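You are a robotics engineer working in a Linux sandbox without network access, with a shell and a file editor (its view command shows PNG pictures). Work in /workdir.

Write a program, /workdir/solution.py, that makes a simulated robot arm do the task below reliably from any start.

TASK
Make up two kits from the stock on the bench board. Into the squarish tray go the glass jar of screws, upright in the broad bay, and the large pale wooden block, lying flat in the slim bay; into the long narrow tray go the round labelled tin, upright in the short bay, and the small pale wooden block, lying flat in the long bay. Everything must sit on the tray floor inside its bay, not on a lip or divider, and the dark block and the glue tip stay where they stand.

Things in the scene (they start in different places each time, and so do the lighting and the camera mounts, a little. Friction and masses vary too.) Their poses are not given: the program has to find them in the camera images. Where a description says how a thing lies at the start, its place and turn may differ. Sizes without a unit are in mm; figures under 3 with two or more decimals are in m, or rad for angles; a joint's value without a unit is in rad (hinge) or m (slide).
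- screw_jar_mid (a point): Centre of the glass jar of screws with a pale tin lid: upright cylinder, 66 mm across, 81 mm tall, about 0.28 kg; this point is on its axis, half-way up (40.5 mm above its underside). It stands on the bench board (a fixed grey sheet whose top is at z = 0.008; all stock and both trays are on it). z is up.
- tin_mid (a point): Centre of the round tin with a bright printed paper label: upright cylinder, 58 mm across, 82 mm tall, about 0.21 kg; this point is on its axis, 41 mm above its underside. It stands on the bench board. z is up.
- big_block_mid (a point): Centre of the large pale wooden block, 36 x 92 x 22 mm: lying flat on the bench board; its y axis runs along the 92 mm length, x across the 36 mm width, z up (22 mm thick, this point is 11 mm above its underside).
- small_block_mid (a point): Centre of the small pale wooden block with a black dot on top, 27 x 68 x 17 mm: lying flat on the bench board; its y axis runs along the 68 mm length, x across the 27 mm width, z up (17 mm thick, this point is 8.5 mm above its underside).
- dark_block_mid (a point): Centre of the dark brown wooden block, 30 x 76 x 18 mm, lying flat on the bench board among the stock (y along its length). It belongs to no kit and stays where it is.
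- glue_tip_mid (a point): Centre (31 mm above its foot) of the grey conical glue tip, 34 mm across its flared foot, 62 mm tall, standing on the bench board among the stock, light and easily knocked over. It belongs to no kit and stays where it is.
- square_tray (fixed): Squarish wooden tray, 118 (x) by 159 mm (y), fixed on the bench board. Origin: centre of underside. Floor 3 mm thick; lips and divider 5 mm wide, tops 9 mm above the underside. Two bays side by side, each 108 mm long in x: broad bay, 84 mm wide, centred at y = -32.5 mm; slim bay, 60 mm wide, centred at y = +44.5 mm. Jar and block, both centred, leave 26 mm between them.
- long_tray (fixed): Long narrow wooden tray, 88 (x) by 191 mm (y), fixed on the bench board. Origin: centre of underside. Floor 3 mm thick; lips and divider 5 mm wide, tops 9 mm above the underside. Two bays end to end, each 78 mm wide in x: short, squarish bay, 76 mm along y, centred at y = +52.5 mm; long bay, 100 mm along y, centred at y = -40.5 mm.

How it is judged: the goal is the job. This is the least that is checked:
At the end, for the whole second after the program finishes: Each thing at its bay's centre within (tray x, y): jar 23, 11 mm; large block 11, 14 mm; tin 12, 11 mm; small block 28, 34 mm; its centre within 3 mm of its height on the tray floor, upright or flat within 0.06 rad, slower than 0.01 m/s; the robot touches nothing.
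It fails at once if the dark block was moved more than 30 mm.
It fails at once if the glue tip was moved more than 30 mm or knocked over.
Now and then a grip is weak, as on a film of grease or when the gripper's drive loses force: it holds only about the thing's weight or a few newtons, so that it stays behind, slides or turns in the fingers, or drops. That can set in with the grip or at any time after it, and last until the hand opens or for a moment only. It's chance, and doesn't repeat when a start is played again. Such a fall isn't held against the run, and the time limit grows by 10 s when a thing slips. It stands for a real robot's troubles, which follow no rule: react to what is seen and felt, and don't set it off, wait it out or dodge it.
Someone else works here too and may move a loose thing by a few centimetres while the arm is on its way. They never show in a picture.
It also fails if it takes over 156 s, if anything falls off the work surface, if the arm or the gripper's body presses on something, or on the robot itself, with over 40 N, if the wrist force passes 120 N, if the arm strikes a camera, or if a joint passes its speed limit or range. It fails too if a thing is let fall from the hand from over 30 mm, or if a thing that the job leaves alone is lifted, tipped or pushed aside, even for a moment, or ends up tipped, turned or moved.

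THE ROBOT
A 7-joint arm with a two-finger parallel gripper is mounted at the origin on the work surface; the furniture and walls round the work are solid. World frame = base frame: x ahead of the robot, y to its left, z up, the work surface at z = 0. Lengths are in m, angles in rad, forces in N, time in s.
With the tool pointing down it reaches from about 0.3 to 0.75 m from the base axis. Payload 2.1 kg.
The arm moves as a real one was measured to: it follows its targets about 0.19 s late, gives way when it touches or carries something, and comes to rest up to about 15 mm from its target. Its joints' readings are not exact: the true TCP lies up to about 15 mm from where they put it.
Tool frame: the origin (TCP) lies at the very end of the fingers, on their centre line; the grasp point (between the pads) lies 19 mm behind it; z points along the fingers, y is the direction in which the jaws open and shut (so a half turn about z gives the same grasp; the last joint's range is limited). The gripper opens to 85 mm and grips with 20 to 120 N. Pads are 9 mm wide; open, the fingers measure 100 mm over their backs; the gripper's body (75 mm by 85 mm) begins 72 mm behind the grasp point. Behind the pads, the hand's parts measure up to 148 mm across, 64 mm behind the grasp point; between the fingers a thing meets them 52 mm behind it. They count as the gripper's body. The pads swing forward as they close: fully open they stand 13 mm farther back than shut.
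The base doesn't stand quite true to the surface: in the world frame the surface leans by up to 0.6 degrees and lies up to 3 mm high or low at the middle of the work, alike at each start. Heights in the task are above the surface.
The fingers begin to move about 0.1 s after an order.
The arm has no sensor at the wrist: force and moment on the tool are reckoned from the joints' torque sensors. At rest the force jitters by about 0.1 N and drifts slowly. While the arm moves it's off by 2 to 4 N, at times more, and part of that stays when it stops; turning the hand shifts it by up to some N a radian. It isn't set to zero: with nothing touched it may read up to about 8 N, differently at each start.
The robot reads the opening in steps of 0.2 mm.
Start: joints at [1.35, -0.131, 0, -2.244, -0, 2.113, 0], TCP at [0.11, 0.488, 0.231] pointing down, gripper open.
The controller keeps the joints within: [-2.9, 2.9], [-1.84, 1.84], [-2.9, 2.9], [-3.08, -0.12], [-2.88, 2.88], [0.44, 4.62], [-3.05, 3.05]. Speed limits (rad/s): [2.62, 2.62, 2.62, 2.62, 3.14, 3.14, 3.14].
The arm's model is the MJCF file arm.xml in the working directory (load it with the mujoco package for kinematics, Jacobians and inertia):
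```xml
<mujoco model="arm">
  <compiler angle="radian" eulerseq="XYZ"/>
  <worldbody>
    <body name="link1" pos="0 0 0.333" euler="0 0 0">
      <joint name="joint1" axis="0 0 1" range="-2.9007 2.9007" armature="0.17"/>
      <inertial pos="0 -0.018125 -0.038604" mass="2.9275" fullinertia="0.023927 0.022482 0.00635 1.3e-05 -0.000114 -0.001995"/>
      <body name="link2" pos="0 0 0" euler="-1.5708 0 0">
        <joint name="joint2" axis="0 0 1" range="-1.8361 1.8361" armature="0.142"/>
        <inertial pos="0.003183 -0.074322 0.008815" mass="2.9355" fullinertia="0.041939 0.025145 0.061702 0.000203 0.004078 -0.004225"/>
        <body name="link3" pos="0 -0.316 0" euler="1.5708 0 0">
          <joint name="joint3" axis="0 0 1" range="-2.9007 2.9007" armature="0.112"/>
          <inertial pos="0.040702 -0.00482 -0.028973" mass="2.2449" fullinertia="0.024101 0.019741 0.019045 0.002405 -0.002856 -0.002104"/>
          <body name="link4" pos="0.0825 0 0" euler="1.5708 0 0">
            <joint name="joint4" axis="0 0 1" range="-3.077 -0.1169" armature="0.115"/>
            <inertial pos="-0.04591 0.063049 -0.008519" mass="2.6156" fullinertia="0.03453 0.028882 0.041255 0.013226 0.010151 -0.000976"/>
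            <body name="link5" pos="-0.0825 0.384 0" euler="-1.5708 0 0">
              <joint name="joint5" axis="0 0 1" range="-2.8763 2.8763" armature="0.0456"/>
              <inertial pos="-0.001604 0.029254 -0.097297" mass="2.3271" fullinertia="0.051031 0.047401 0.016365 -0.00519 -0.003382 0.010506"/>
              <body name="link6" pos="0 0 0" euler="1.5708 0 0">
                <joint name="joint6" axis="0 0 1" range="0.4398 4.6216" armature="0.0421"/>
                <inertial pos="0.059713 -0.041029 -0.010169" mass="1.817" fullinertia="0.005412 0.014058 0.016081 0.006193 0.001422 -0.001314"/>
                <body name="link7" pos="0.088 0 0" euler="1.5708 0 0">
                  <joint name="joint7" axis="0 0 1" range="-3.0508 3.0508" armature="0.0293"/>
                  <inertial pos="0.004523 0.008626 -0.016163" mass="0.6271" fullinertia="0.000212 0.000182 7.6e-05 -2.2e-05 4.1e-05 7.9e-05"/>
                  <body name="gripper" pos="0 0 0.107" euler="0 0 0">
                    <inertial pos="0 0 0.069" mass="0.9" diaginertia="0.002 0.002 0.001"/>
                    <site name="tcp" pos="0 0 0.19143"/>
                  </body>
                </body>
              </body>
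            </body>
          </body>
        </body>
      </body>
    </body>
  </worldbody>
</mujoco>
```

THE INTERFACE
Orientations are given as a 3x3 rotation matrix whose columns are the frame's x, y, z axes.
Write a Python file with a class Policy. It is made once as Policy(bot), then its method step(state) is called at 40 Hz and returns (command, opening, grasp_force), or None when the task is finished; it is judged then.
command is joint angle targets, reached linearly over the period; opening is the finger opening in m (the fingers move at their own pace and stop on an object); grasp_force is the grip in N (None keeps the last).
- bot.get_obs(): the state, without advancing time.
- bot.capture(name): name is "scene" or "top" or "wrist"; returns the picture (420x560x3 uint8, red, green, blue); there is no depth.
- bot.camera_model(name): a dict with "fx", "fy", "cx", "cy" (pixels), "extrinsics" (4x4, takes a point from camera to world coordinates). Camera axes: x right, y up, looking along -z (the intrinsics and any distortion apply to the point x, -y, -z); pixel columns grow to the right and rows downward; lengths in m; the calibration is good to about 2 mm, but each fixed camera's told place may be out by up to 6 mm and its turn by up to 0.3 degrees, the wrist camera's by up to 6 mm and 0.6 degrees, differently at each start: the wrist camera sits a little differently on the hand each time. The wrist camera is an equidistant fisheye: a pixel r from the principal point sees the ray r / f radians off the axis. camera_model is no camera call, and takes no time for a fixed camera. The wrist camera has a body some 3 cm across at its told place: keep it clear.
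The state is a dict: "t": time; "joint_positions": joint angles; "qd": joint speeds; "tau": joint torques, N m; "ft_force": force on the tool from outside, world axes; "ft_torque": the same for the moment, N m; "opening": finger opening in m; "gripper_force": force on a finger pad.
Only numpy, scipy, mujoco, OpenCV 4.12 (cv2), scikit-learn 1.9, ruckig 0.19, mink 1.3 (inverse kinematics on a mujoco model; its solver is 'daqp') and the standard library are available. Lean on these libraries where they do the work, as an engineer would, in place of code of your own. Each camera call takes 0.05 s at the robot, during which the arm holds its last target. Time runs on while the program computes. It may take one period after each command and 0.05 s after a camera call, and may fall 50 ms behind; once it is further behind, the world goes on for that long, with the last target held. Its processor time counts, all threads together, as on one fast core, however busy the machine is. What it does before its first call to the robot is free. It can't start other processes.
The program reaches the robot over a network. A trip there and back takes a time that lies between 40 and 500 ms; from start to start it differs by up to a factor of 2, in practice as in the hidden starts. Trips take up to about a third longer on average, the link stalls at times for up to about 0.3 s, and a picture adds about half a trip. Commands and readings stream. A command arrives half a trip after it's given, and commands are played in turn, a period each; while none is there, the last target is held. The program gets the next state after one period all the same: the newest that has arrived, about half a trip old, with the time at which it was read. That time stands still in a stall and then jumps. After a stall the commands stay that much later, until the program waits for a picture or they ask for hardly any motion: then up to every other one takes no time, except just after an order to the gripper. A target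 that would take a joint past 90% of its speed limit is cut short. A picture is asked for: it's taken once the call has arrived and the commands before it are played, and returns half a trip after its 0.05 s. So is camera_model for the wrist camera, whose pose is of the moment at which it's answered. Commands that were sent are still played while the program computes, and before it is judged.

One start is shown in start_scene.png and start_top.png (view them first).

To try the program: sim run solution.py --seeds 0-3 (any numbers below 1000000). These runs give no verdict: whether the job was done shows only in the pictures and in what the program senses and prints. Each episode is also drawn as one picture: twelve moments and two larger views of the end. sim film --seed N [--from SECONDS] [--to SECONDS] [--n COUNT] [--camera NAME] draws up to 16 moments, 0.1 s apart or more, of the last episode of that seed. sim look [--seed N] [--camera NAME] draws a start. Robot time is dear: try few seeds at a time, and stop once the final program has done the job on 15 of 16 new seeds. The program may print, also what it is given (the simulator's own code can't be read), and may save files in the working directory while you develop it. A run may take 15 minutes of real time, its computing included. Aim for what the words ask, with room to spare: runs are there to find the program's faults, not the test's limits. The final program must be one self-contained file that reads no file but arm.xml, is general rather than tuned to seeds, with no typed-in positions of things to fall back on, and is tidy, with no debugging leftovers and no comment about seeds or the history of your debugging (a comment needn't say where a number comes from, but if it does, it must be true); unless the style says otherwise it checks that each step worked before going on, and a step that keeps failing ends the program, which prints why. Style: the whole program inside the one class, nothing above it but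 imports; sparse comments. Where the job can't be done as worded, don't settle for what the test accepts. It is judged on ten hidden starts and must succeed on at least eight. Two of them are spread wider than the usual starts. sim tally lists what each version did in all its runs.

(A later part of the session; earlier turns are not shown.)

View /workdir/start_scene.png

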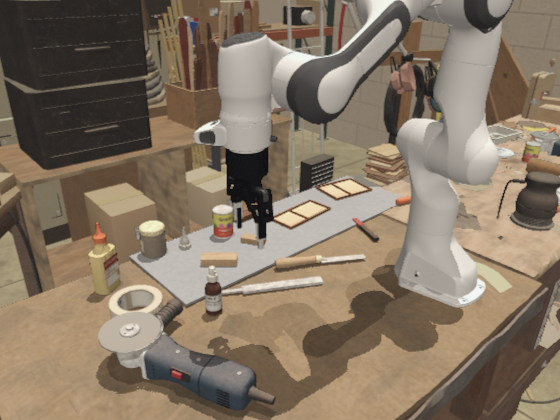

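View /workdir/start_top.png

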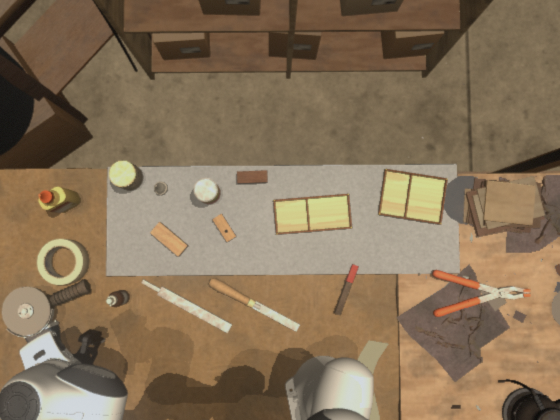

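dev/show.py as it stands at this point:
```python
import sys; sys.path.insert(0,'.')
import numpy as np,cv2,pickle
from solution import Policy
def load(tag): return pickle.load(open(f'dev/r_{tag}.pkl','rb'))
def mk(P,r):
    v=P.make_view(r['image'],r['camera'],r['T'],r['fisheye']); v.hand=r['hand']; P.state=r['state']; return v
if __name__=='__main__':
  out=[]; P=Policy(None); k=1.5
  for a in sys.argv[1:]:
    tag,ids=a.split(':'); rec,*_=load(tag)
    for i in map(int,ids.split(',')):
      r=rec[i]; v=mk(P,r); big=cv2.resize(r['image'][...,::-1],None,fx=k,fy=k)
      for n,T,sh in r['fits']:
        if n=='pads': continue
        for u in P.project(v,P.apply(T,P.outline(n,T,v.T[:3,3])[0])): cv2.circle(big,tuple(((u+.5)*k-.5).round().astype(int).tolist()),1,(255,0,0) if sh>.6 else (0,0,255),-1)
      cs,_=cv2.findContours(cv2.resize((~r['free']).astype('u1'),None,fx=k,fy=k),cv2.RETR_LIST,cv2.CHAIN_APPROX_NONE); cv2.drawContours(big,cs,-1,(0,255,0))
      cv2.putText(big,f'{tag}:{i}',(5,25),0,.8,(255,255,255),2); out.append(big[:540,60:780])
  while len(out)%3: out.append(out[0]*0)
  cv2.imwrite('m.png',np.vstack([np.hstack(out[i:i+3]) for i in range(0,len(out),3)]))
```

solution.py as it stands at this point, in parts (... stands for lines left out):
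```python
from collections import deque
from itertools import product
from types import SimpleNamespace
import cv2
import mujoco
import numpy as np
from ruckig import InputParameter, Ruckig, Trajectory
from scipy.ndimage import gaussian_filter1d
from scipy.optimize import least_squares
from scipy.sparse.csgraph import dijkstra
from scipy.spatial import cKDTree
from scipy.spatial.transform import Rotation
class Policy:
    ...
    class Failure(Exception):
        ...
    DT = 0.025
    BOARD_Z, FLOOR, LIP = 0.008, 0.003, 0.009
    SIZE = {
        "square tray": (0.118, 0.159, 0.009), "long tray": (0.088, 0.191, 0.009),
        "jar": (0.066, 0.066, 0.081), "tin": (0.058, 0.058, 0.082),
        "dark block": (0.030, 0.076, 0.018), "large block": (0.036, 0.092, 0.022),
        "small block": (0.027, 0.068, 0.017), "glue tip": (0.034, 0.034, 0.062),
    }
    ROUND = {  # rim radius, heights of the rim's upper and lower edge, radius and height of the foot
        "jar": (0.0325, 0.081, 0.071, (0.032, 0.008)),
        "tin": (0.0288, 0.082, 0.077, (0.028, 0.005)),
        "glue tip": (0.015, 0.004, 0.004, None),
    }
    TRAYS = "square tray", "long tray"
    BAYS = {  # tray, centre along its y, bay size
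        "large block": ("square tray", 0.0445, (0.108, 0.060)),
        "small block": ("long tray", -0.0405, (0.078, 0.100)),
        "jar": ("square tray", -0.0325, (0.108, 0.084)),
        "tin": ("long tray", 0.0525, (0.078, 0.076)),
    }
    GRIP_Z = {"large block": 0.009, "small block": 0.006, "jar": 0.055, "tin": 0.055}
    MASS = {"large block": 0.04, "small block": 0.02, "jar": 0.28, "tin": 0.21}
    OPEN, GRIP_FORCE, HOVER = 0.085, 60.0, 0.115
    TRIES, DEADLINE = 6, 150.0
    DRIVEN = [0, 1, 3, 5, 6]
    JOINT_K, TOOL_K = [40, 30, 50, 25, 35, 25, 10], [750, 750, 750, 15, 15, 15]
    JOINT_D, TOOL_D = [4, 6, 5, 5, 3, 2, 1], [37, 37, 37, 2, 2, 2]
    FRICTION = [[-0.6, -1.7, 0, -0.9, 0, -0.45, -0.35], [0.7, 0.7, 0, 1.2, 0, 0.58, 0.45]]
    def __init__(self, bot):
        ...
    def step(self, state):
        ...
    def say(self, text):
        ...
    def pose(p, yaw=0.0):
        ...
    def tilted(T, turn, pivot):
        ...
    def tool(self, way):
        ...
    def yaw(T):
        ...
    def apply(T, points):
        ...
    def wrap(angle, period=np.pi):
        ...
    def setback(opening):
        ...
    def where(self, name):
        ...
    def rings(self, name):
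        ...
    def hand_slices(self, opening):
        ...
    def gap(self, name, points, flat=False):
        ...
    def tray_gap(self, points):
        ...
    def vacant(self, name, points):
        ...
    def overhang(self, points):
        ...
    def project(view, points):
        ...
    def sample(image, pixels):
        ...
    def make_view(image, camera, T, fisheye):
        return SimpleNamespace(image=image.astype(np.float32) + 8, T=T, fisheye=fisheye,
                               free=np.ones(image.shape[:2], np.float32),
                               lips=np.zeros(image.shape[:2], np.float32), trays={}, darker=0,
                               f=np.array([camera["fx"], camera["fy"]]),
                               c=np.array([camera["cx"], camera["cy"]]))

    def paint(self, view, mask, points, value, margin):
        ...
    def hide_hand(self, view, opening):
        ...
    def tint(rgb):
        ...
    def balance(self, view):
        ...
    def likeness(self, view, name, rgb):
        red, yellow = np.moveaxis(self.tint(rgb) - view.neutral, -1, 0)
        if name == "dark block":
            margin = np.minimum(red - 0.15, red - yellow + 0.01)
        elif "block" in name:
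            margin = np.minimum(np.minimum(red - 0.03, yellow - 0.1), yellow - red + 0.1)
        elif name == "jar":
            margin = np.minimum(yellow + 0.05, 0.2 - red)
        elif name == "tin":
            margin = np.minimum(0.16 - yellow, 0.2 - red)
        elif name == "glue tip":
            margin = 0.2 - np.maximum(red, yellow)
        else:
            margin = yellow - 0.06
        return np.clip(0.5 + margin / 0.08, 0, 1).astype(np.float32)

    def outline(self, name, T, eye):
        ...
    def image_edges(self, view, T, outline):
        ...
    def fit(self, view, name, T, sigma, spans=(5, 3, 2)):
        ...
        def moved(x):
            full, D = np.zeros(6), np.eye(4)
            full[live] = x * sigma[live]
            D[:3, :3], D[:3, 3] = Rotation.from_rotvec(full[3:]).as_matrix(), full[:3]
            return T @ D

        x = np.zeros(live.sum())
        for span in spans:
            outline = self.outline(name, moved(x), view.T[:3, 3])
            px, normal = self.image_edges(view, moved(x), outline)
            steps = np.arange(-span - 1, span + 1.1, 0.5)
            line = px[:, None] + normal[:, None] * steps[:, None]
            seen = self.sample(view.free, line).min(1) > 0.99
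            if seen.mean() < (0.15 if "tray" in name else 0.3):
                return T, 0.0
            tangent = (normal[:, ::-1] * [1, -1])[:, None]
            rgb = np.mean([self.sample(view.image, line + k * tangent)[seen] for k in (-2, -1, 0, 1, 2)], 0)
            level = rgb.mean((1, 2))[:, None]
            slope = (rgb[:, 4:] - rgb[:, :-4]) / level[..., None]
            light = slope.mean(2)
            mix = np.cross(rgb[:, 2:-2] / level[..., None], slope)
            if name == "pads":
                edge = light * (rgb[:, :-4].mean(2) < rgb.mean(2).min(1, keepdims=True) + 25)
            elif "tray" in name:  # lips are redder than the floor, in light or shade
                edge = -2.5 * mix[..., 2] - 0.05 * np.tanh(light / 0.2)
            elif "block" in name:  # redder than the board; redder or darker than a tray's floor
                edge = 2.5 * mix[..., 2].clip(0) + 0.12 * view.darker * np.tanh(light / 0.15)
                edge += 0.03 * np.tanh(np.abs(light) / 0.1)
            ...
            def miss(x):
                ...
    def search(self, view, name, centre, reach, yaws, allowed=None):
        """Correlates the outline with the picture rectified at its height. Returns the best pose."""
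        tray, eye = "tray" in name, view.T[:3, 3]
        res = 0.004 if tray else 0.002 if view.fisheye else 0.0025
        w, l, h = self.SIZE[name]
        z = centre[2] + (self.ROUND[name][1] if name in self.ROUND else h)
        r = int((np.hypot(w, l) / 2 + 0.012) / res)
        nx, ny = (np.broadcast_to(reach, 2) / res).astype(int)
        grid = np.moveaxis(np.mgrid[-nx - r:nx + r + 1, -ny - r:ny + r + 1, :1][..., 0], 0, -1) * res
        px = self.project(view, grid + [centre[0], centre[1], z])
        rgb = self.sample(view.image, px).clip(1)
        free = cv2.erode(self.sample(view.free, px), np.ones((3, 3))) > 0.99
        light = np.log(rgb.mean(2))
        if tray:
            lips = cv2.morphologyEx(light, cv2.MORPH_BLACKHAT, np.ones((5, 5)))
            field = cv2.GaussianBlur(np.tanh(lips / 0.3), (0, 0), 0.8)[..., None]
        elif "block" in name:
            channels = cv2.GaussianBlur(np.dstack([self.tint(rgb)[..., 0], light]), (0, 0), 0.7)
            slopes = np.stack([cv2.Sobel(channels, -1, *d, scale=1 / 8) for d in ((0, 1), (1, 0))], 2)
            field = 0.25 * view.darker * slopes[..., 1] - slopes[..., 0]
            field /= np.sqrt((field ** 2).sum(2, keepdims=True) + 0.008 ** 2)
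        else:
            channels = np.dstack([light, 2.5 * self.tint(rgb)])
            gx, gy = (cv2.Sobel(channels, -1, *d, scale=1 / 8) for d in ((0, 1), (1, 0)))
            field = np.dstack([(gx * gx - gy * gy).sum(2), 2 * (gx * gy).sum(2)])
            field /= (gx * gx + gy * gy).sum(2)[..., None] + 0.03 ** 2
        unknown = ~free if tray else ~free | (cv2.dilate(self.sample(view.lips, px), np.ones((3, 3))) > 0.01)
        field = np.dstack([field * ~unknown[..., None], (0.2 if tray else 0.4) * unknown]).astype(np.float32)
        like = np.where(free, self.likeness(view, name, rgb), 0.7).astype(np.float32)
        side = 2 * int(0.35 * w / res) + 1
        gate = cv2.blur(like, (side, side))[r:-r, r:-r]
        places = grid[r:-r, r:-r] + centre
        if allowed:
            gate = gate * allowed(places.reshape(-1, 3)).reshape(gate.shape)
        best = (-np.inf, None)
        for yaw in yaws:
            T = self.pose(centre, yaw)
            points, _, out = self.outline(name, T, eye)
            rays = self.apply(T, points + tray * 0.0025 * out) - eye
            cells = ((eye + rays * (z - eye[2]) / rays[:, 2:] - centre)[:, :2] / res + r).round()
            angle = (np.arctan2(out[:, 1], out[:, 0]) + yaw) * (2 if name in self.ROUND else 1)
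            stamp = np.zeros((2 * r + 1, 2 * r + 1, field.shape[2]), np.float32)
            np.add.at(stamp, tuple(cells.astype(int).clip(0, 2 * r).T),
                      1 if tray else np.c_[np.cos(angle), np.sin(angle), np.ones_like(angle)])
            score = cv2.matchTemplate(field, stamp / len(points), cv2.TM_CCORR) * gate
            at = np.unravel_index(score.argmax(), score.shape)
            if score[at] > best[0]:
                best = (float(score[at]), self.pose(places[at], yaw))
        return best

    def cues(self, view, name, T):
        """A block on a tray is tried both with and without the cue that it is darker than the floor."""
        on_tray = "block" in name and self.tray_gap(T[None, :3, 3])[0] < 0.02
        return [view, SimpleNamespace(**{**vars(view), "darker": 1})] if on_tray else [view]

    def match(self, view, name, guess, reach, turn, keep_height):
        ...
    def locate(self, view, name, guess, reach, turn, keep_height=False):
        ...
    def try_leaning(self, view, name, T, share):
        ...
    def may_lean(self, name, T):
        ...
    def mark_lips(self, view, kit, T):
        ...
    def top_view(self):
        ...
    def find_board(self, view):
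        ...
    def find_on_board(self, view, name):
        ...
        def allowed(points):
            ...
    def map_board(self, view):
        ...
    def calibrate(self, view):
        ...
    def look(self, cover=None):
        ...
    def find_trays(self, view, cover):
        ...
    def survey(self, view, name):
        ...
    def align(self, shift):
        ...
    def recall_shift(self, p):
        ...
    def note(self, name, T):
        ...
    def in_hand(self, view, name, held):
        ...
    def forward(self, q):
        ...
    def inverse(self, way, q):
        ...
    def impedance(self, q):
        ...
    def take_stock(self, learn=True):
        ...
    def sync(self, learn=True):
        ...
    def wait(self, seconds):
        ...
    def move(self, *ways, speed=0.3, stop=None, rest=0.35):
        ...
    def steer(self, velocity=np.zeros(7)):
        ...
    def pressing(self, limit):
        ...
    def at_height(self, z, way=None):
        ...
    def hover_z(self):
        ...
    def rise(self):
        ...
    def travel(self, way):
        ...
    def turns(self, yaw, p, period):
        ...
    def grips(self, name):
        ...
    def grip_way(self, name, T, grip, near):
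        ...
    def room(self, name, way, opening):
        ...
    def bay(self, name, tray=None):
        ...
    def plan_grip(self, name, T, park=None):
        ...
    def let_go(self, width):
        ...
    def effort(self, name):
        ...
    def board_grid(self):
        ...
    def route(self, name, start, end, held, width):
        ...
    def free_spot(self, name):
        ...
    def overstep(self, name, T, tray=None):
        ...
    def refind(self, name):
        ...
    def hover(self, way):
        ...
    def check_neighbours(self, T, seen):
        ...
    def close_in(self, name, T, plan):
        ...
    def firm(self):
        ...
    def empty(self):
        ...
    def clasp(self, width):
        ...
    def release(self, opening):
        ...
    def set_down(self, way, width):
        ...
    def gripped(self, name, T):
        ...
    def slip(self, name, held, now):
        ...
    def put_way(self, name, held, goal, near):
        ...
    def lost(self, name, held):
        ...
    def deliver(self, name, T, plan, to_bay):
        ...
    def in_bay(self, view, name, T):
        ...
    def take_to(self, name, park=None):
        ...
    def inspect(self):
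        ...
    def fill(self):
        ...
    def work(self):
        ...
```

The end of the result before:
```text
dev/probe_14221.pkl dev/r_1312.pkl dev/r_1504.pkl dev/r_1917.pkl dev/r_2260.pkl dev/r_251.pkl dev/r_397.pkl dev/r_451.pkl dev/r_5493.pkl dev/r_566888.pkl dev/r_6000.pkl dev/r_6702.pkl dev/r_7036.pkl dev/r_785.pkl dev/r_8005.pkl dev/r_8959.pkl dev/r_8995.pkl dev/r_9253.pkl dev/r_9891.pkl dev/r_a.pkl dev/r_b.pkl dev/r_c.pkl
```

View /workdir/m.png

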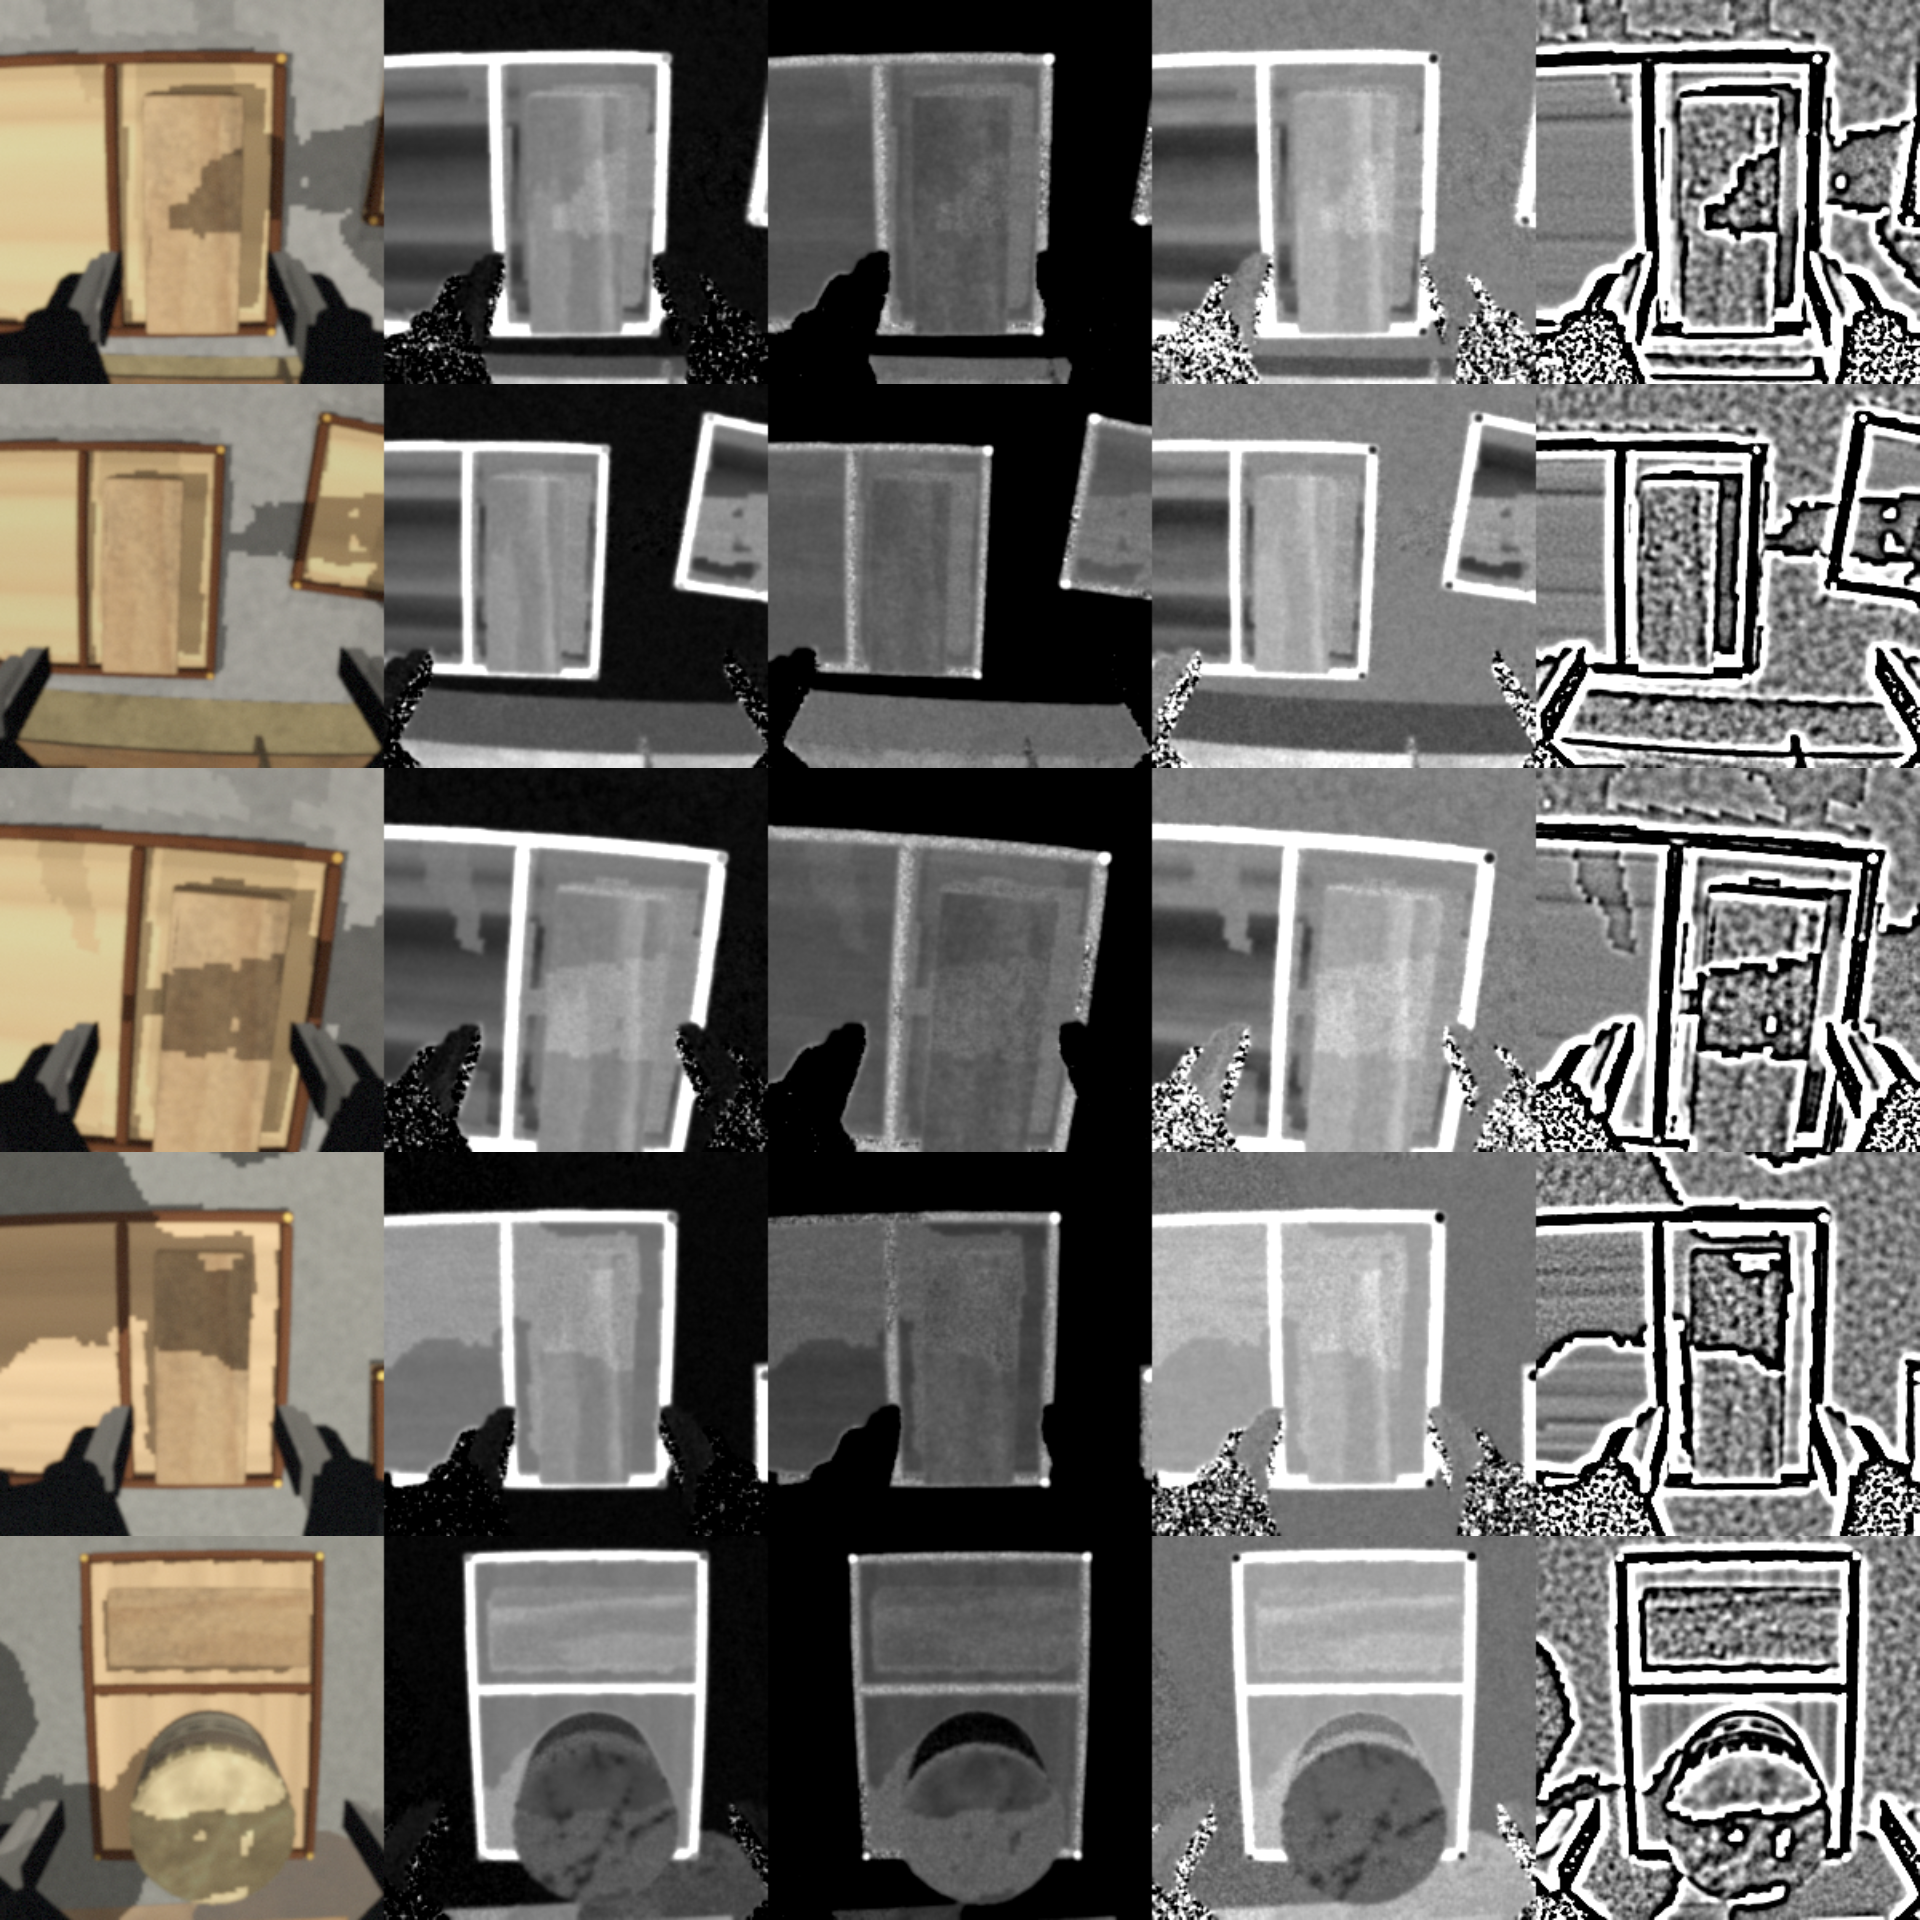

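```bash
cd /workdir && cat > dev/set.py <<'E'
import sys; sys.path.insert(0,'dev')
from show import *
TAGS='1312 1504 1917 2260 251 397 451 5493 6000 6702 7036 785 8005 8959 8995 9253 9891'.split()
def setup(r,board,half):
    P=Policy(None); P.board,P.board_half=board,half; P.map={k:T.copy() for k,T in r['map'].items()}; P.shift=r['shift']; P.shifts=[1]; P.way=np.zeros(4)
    for T in P.map.values(): T[2,3]=.008
    v=mk(P,r); return P,v
def cases(tag):
    rec,log,board,half=load(tag); placed=set()
    for i,r in enumerate(rec[1:],1):
        if not r['fisheye'] or r['state']['gripper_force']>1: continue
        P,v=setup(r,board,half)
        for n in('large block','small block'):
            if P.overstep(n,P.where(n))<0: placed.add(n)
        names=[n for n in placed if np.linalg.norm(P.bay(n)[:2,3]-r['hand'][:2,3])<.075]
        if not names: continue
        for n in placed: P.note(n,P.bay(n))
        P.hide_hand(v,r['state']['opening']); P.balance(v); P.find_trays(v,None)
        for n in names: yield i,n,P,v
if __name__=='__main__':
  tiles=[]
  for tag in TAGS:
    seen={}
    for i,n,P,v in cases(tag):
        kit=P.BAYS[n][0]
        if kit not in v.trays or seen.get(n,0)>=1: continue
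        seen[n]=seen.get(n,0)+1
        g=np.moveaxis(np.mgrid[-.045:.045:.0008,-.065:.065:.0008,P.SIZE[n][2]:1][...,0],0,-1)
        im=P.sample(v.image,P.project(v,P.apply(P.bay(n,v.trays[kit]),g)))
        t=P.tint(cv2.GaussianBlur(im,(0,0),1)); m=np.median(t,(0,1))
        f=lambda x: cv2.cvtColor((np.clip(.5+x/.2,0,1)*255).astype('u1'),cv2.COLOR_GRAY2BGR)
        tile=np.hstack([(im[...,::-1]-8).clip(0,255).astype('u1'),f(t[...,0]-m[0]),f(t[...,1]-m[1])]); cv2.putText(tile,f'{tag}:{i}',(2,12),0,.4,(255,255,255)); tiles.append(tile)
  while len(tiles)%4: tiles.append(tiles[0]*0)
  cv2.imwrite('m.png',np.vstack([np.hstack(tiles[i:i+4]) for i in range(0,len(tiles),4)]))
E
python dev/set.py
```

View /workdir/m.png

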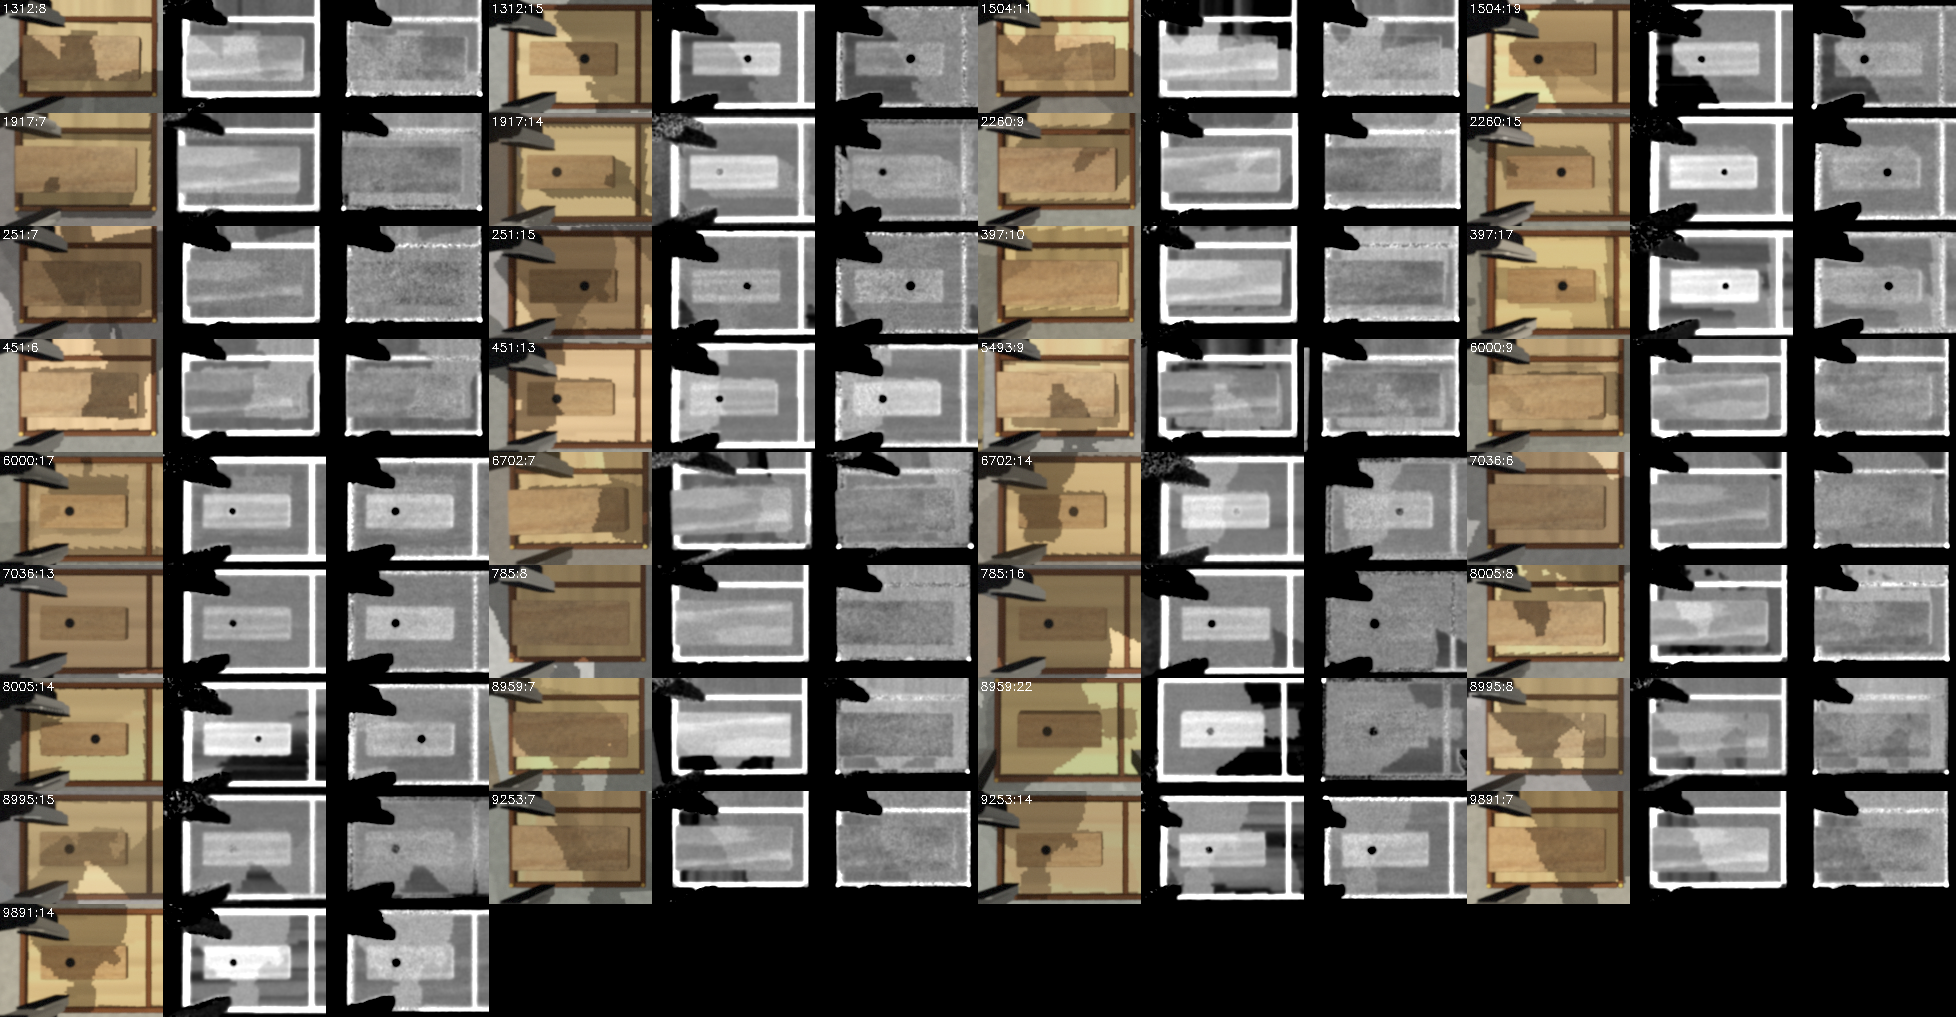

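```bash
cd /workdir && cp solution.py dev/sol_v9.py && cat dev/ed.py && python - <<'E'
s=open('solution.py').read()
def rep(a,b):
    global s
    assert s.count(a)==1,a
    s=s.replace(a,b)
rep('trays={}, darker=0,','trays={}, cue="redder",')
rep('''            elif "block" in name:  # redder than the board; redder or darker than a tray's floor
                edge = 2.5 * mix[..., 2].clip(0) + 0.12 * view.darker * np.tanh(light / 0.15)
''','''            elif "block" in name and view.cue == "any":
                edge = 1.7 * np.linalg.norm(mix, axis=2) + 0.12 * np.tanh(np.abs(light) / 0.15)
            elif "block" in name:
                edge = 2.5 * mix[..., 2].clip(0) + 0.12 * (view.cue == "darker") * np.tanh(light / 0.15)
''')
rep('''        elif "block" in name:
            channels = cv2.Gauss''','''        elif signed:
            channels = cv2.Gauss''')
rep('0.25 * view.darker * slopes','0.25 * (view.cue == "darker") * slopes')
rep('''        tray, eye = "tray" in name, view.T[:3, 3]
''','''        tray, eye = "tray" in name, view.T[:3, 3]
        signed = "block" in name and view.cue != "any"
''')
rep('(2 if name in self.ROUND else 1)','(1 if signed else 2)')
rep('''        """A block on a tray is tried both with and without the cue that it is darker than the floor."""''','''        """A block is redder than the board, but may stand out from a tray's floor in any way."""''')
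rep('''        return [view, SimpleNamespace(**{**vars(view), "darker": 1})] if on_tray else [view]''','''        cues = ("redder", "darker", "any") if on_tray else ("redder",)
        return [SimpleNamespace(**{**vars(view), "cue": cue}) for cue in cues]''')
open('solution.py','w').write(s)
E
cat > dev/ev.py <<'E'
import sys; sys.path.insert(0,'dev')
from set import *
from multiprocessing import Pool
def go(tag):
  L=[]; rng=np.random.default_rng(0)
  for i,n,P,v in cases(tag):
    kit=P.BAYS[n][0]
    if kit not in v.trays: L.append(f'{tag}:{i} {n[0]} NOTRAY'); continue
    B=P.bay(n,v.trays[kit]); s=f'{tag}:{i:<2} {n[0]} z{v.hand[2,3]*1e3:4.0f} search '
    def d(T): e=np.linalg.inv(B)@T; return f'({e[0,3]*1e3:3.0f},{e[1,3]*1e3:3.0f},{P.wrap(P.yaw(e))*100:3.0f})'
    cs=P.cues(v,n,B); ms=[P.match(c,n,P.where(n),.022,.2,False) for c in cs]
    for sh,_,T in ms: s+=f'{sh*100:3.0f}{d(T)} '
    G=ms[2][2] if np.linalg.norm((ms[2][2]-B)[:2,3])<.006 else B
    sg=[.002,.002,0,0,0,.02]
    s+=' | local '
    for c in cs:
        T,sh=P.fit(c,n,G@P.pose([*rng.normal(0,.001,2),0]),sg,(3,2)); s+=f'{sh*100:3.0f}'
    s+=d(T)+' | neg '
    for o in ([.011,0],[-.011,0],[0,.009],[0,-.009]):
        s+=f'{max(P.fit(c,n,G@P.pose([*o,0]),sg,(3,2))[1] for c in cs)*100:3.0f}'
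    L.append(s)
  return '\n'.join(L)
with Pool(4) as p: print(*p.map(go,TAGS),sep='\n')
E
python dev/ev.py
```

```text
class Ed:
    def __init__(s,f='solution.py'): s.f=f; s.s=open(f).read()
    def rep(s,a,b):
        assert s.s.count(a)==1,(s.s.count(a),a); s.s=s.s.replace(a,b)
    def span(s,a,b,new):
        i=s.s.index(a); j=s.s.index(b,i) if b else len(s.s); s.s=s.s[:i]+new+s.s[j:]
    def save(s): open(s.f,'w').write(s.s)
1312:8  l z  77 search 100(  1, -1, -1)  98(  1, -1, -1) 100(  1, -0, -1)  | local 100 98100(  1, -0, -1) | neg  58 61 67 50
1312:15 s z  73 search 100(  2,  1, -1) 100(  2,  1, -1) 100(  2,  1, -1)  | local 100100100(  2,  1, -1) | neg  48 46 46 71
1312:29 s z 132 search 100(  2,  1, -0) 100(  2,  1, -0) 100(  2,  1, -0)  | local 100 98100(  2,  1, -0) | neg  58 41 62 47
1312:30 l z 131 search 100(  1, -1, -1) 100(  1, -0, -1) 100(  1, -0, -1)  | local 100100100(  1, -0, -1) | neg  62 74 74 78
1504:11 l z  74 search  98(  1, -3,  0)  98(  1, -3,  0)  98(  1, -3,  0)  | local  98 98 98(  1, -3,  0) | neg  61 65 85 74
1504:19 s z  71 search 100(  2,  2,  1) 100(  2,  2,  1) 100(  2,  2,  1)  | local 100100100(  2,  2,  1) | neg  56 51 57 64
1504:34 s z 131 search 100(  2,  3,  1) 100(  2,  3,  1) 100(  2,  3,  1)  | local 100 98100(  2,  3,  1) | neg  66 58 60 48
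1504:35 l z 132 search  98(  1, -3, -0)  98(  1, -3, -0)  96(  1, -3, -1)  | local  98 98 98(  1, -3, -1) | neg  45 71 67 66
1917:7  l z  77 search  75( -0, -4, -1)  47( 24, -5,  7)  95( -0, -4, -1)  | local  75 68 98( -0, -4, -1) | neg  39 69 71 41
1917:14 s z  74 search 100(  2, -1,  0)  93(  2, -1,  0) 100(  2, -1,  0)  | local 100 93100(  2, -1,  0) | neg  44 52 50 79
1917:30 s z 131 search 100(  2, -1,  0)  95(  2, -0,  1) 100(  2, -1,  0)  | local 100 95100(  2, -1,  0) | neg  61 55 64 75
1917:31 l z 130 search 100(  0, -3, -0)  68( -7, -3,  7)  98( -0, -3,  0)  | local 100 73100( -0, -3, -0) | neg  54 62 72 64
2260:9  l z  75 search 100(  0, -2,  0)  83( -0, -2, -0)  98(  0, -5,  1)  | local 100 80 98(  0, -5,  1) | neg  59 53 77 49
2260:15 s z  72 search  98(  2, -0,  0)  95(  2, -0,  0) 100(  2, -0,  0)  | local  97 92 97(  2, -0,  0) | neg  53 50 55 63
2260:30 s z 131 search  98(  3, -0,  0)  98(  2, -0,  0) 100(  3,  0,  0)  | local 100 98100(  3,  0, -0) | neg  48 42 66 62
2260:31 l z 131 search 100(  0, -2, -0)  73(  0, -1, -1)  98(  0, -2, -0)  | local 100 71 98(  0, -2, -0) | neg  51 34 68 69
251:7  l z  75 search  36( -6,  5,  7) 100(  1, -0,  0) 100(  1, -0, -0)  | local  50 98100(  1, -0, -0) | neg  67 68 69 57
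251:15 s z  71 search  86(  3,  1,  0) 100(  3,  1,  1) 100(  3,  1,  0)  | local  86100100(  3,  1,  0) | neg  67 56 56 85
251:30 s z 132 search  89(  3,  1,  0)  89(  3,  1,  0)  97(  3,  1,  0)  | local  89 91 98(  3,  1,  0) | neg  59 42 67 58
251:31 l z 129 search  71(  1, -0, -1)  82(  1, -0, -0)  83(  1, -0,  0)  | local  66 81 81(  1, -0, -0) | neg  60 62 65 72
397:10 l z  76 search 100( -0,  0, -0) 100( -0,  0, -0)  93( -0,  0, -1)  | local 100100 96( -0,  0, -0) | neg  46 68 65 47
397:17 s z  71 search 100(  3,  1,  0) 100(  3,  1,  0)  98(  3,  1,  0)  | local 100100 98(  2,  1,  0) | neg  61 45 62 63
397:31 s z 130 search 100(  3,  1,  0) 100(  3,  1,  0) 100(  3,  1,  0)  | local 100100100(  3,  1,  0) | neg  58 44 71 58
397:32 l z 132 search 100( -0, -0, -0) 100( -0, -0, -0)  96( -0, -0, -1)  | local 100100 98( -0, -0, -1) | neg  45 65 74 67
451:6  l z  77 search  31( -2,  4, -7)  54( -1,  4, -4)  90( -0,  4, -1)  | local  54 69 88( -0,  4, -1) | neg  43 59 57 89
451:13 s z  73 search  82(  2, -1,  0)  82(  2, -1,  1) 100(  3, -1, -0)  | local  83 83100(  3, -1, -0) | neg  48 49 58 64
451:28 s z 129 search  44(  3, -2, -2)  52(  2, -2, -2)  55(  3, -2, -1)  | local  41 62 61(  3, -2, -0) | neg  41 39 52 73
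451:29 l z 129 search  70( -7, -0,  8)  48( -2, -0, -2)  79( -1,  0, -0)  | local  29 44 88( -0,  0, -0) | neg  40 65 61 67
451:30 s z 127 search  80(  2, -0,  2)  59(  2, -0,  2)  88(  2, -1,  1)  | local  89 62 91(  2, -1,  0) | neg  47 47 52 59
5493:9  l z  77 search  43( -4,  0,  1)  57( -2,  1, -4)  82( -1, -4, -0)  | local  65 65 84( -1, -4, -0) | neg  55 54 74 52
5493:10 l z 128 search  54( -7, -1, 10)  51( -2,  1, -3)  72( -2, -4,  2)  | local  33 29 72( -2, -4,  2) | neg  48 48 68 60
5493:11 l z 130 search  60( -9, -1,  8)  64( 20, -1,  4)  98( -3, -5, -0)  | local  57 60 98( -3, -5, -0) | neg  45 71 79 72
5493:12 l z  43 search  33( -3, -0, -5)  44( -3, -0, -8)  57( -2, -1, -1)  | local  37 37 57( -2, -1, -0) | neg  45 46 62 31
5493:13 l z 130 search  46( -5, -1,  0)  59( -5, -1,  1)  86( -3, -5, -1)  | local  50 23 84( -3, -5, -1) | neg  45 57 75 58
5493:14 l z  41 search   0(-11, 20,-20)   0(-15, 22,-10)   0( -9, 22,-20)  | local   0  0  0(  0,  0,  0) | neg   0  0  0  0
5493:16 l z  43 search  64( -4, -3, -6)  30(  0,  0,  8)  77( -2, -3, -2)  | local  56 67 64( -3, -3, -3) | neg  52 57 59 47
5493:17 l z  48 search  41( -8, -2,  9)  47(  7,-22, 26)  74( -2, -6, -0)  | local  49 55 11(  1,  2,  0) | neg  50 60 78 52
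5493:18 l z 128 search  40( -4, -1, -3)  72( 19, -1,  2)  78( -3, -5,  2)  | local  65 27 80( -3, -5,  2) | neg  48 54 67 58
5493:19 l z  42 search  41( -9, -2,  9)  54( 19, -1,  2)  58( -2, -1, -0)  | local  47 42 74( -2, -2,  0) | neg  47 59 83 38
6000:9  l z  75 search  93(  1, -2, -0)  50(  0, -2,  1)  93(  1, -5, -1)  | local  98 71 93(  1, -5, -0) | neg  56 54 79 41
6000:17 s z  71 search 100(  2,  0, -1)  72( -7,  1, -0) 100(  2,  0, -1)  | local 100 72100(  2,  0, -0) | neg  45 77 50 63
6000:31 s z 132 search 100(  2,  1, -0)  48(-15,  1,  0) 100(  2,  1, -1)  | local 100 70100(  2,  1, -1) | neg  42 59 58 66
6000:32 l z 131 search  92(  1, -2, -0)  53(  0, 20, -2)  94(  1, -2, -1)  | local  90 44 92(  1, -2, -1) | neg  57 45 57 58
6702:7  l z  78 search  86(  2, -3,  3)  64(  1, -4,  2)  86(  2, -4,  3)  | local  93 77 95(  2, -3,  3) | neg  50 77 82 75
6702:14 s z  72 search  97(  2,  1,  1)  84(  2,  1,  2) 100(  2,  1,  0)  | local 100 88100(  2,  1,  0) | neg  53 51 61 61
6702:28 s z 132 search  78(  2,  1, -1)  70(  2,  1, -0)  80(  2,  1, -0)  | local  75 69 83(  2,  1, -0) | neg  47 45 52 58
6702:29 l z 130 search  94(  2, -2,  3)  88(  2, -2,  3)  77(  2, -2,  3)  | local  94 92 75(  2, -2,  3) | neg  45 62 60 62
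7036:6  l z  81 search  67( -7, -2,  6) 100( -1, -2, -0) 100( -1, -2, -0)  | local  74100100( -1, -2, -0) | neg  45 66 82 48
7036:13 s z  75 search  98(  1,  1, -1) 100(  1,  1, -1) 100(  1,  0, -1)  | local  97100100(  1,  0, -1) | neg  47 46 48 67
7036:27 l z 129 search  73( -2, -3, -0) 100( -2, -3, -0) 100( -2, -3, -1)  | local  67100100( -2, -3, -1) | neg  48 74 72 69
7036:28 s z 131 search 100(  1,  0, -1) 100(  1,  1, -1) 100(  1,  1, -1)  | local 100100100(  1,  1, -1) | neg  41 58 67 56
785:8  l z  77 search  91(  1, -1, -0) 100(  1, -1, -0) 100(  1, -1, -0)  | local  91100100(  1, -1, -0) | neg  70 61 67 62
785:16 s z  75 search 100(  2,  1, -1) 100(  2,  1, -1)  98(  2,  1, -0)  | local 100100 98(  2,  1, -1) | neg  48 52 55 72
785:29 s z 133 search 100(  2,  1, -0)  97(  2,  1, -0)  94(  2,  1,  0)  | local 100 94 94(  2,  1, -0) | neg  48 52 60 62
785:30 l z 132 search  96(  1, -1, -0)  37(  5, -1, 11)  90(  1, -1,  0)  | local  96 85 92(  1, -1,  0) | neg  57 40 57 76
8005:8  l z  74 search 100(  1, -3, -1)  30( -3, -3, 12) 100(  1, -3, -1)  | local 100 84100(  1, -3, -1) | neg  52 73 85 47
8005:14 s z  71 search 100(  3,  1, -0) 100(  3,  1, -0) 100(  3,  1, -0)  | local 100 98100(  3,  1, -0) | neg  50 47 55 67
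8005:29 s z 132 search 100(  4,  1, -0)  95(  4,  1, -1) 100(  4,  1, -0)  | local 100 95100(  4,  1, -0) | neg  53 44 58 64
8005:30 l z 131 search 100(  1, -3, -0)  38( -4, -3, 14) 100(  2, -2, -1)  | local 100 92100(  2, -2, -0) | neg  45 57 68 76
8959:7  l z  76 search 100( -0, -1, -1) 100( -0, -1, -1) 100( -0, -1, -1)  | local 100100100( -0, -1, -1) | neg  58 64 71 53
8959:22 s z  65 search  73( -2, -0, -1)  91( -3, -0, -1)  94( -3, -0, -1)  | local  72 83 91( -3, -0, -1) | neg  50 47 52 71
8959:37 s z 132 search 100( -2, -0, -0) 100( -2, -0, -0) 100( -2, -0, -0)  | local 100100100( -2, -0, -0) | neg  58 62 47 50
8959:38 l z 131 search 100( -0, -1, -1) 100( -0, -1, -1) 100( -0, -1, -1)  | local 100100 98( -0, -1, -1) | neg  57 37 67 84
8995:8  l z  77 search  89(  0, -2, -1)  96(  0, -2, -0) 100(  0, -2, -1)  | local  89 96 98(  0, -2, -1) | neg  48 61 82 48
8995:15 s z  73 search 100(  1,  0, -0)  98(  1,  0, -0) 100(  1,  0, -0)  | local 100 98100(  1,  0, -0) | neg  57 53 52 76
8995:31 l z 130 search  94(  0, -2, -0)  96(  0, -2, -0)  90(  0, -2, -1)  | local  92 96 92(  0, -2, -1) | neg  48 62 64 73
8995:32 s z 131 search  97(  1,  0,  0)  84(  2,  0, -0)  98(  1,  0, -0)  | local  97 88 98(  1,  0,  0) | neg  47 42 65 53
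9253:7  l z  76 search  91(  0, -1, -1)  98(  0, -1, -0)  98(  0, -1, -0)  | local  87 98 98(  0, -1, -0) | neg  56 68 67 50
9253:14 s z  72 search  97(  2, -1,  1)  92(  2, -1,  1)  97(  2, -1,  0)  | local  97 92 97(  2, -1,  0) | neg  44 56 53 69
9253:30 s z 132 search  91(  2, -1,  1)  86(  2, -1,  1)  89(  2, -1,  1)  | local  89 81 88(  2, -1,  1) | neg  48 53 59 36
9253:31 l z 131 search  92(  1, -0,  0)  92(  1,  0,  0)  90(  1, -0, -1)  | local  92 92 92(  1, -0, -1) | neg  43 60 59 61
9891:7  l z  75 search 100(  2, -2, -0) 100(  2, -2, -0) 100(  2, -2, -0)  | local 100100100(  2, -2, -0) | neg  63 70 62 51
9891:14 s z  70 search 100(  2,  1,  0)  98(  2,  1,  0) 100(  2,  1,  0)  | local 100100100(  2,  1,  0) | neg  57 56 55 75
9891:29 s z 131 search 100(  2,  1, -0)  91(  1,  1, -0)  97(  1,  1, -0)  | local 100 89 97(  1,  1, -0) | neg  52 48 62 45
9891:30 l z 130 search 100(  2, -1, -0)  98(  2, -1, -0)  94(  2, -1, -0)  | local 100 98 94(  2, -1, -0) | neg  43 51 67 70
```

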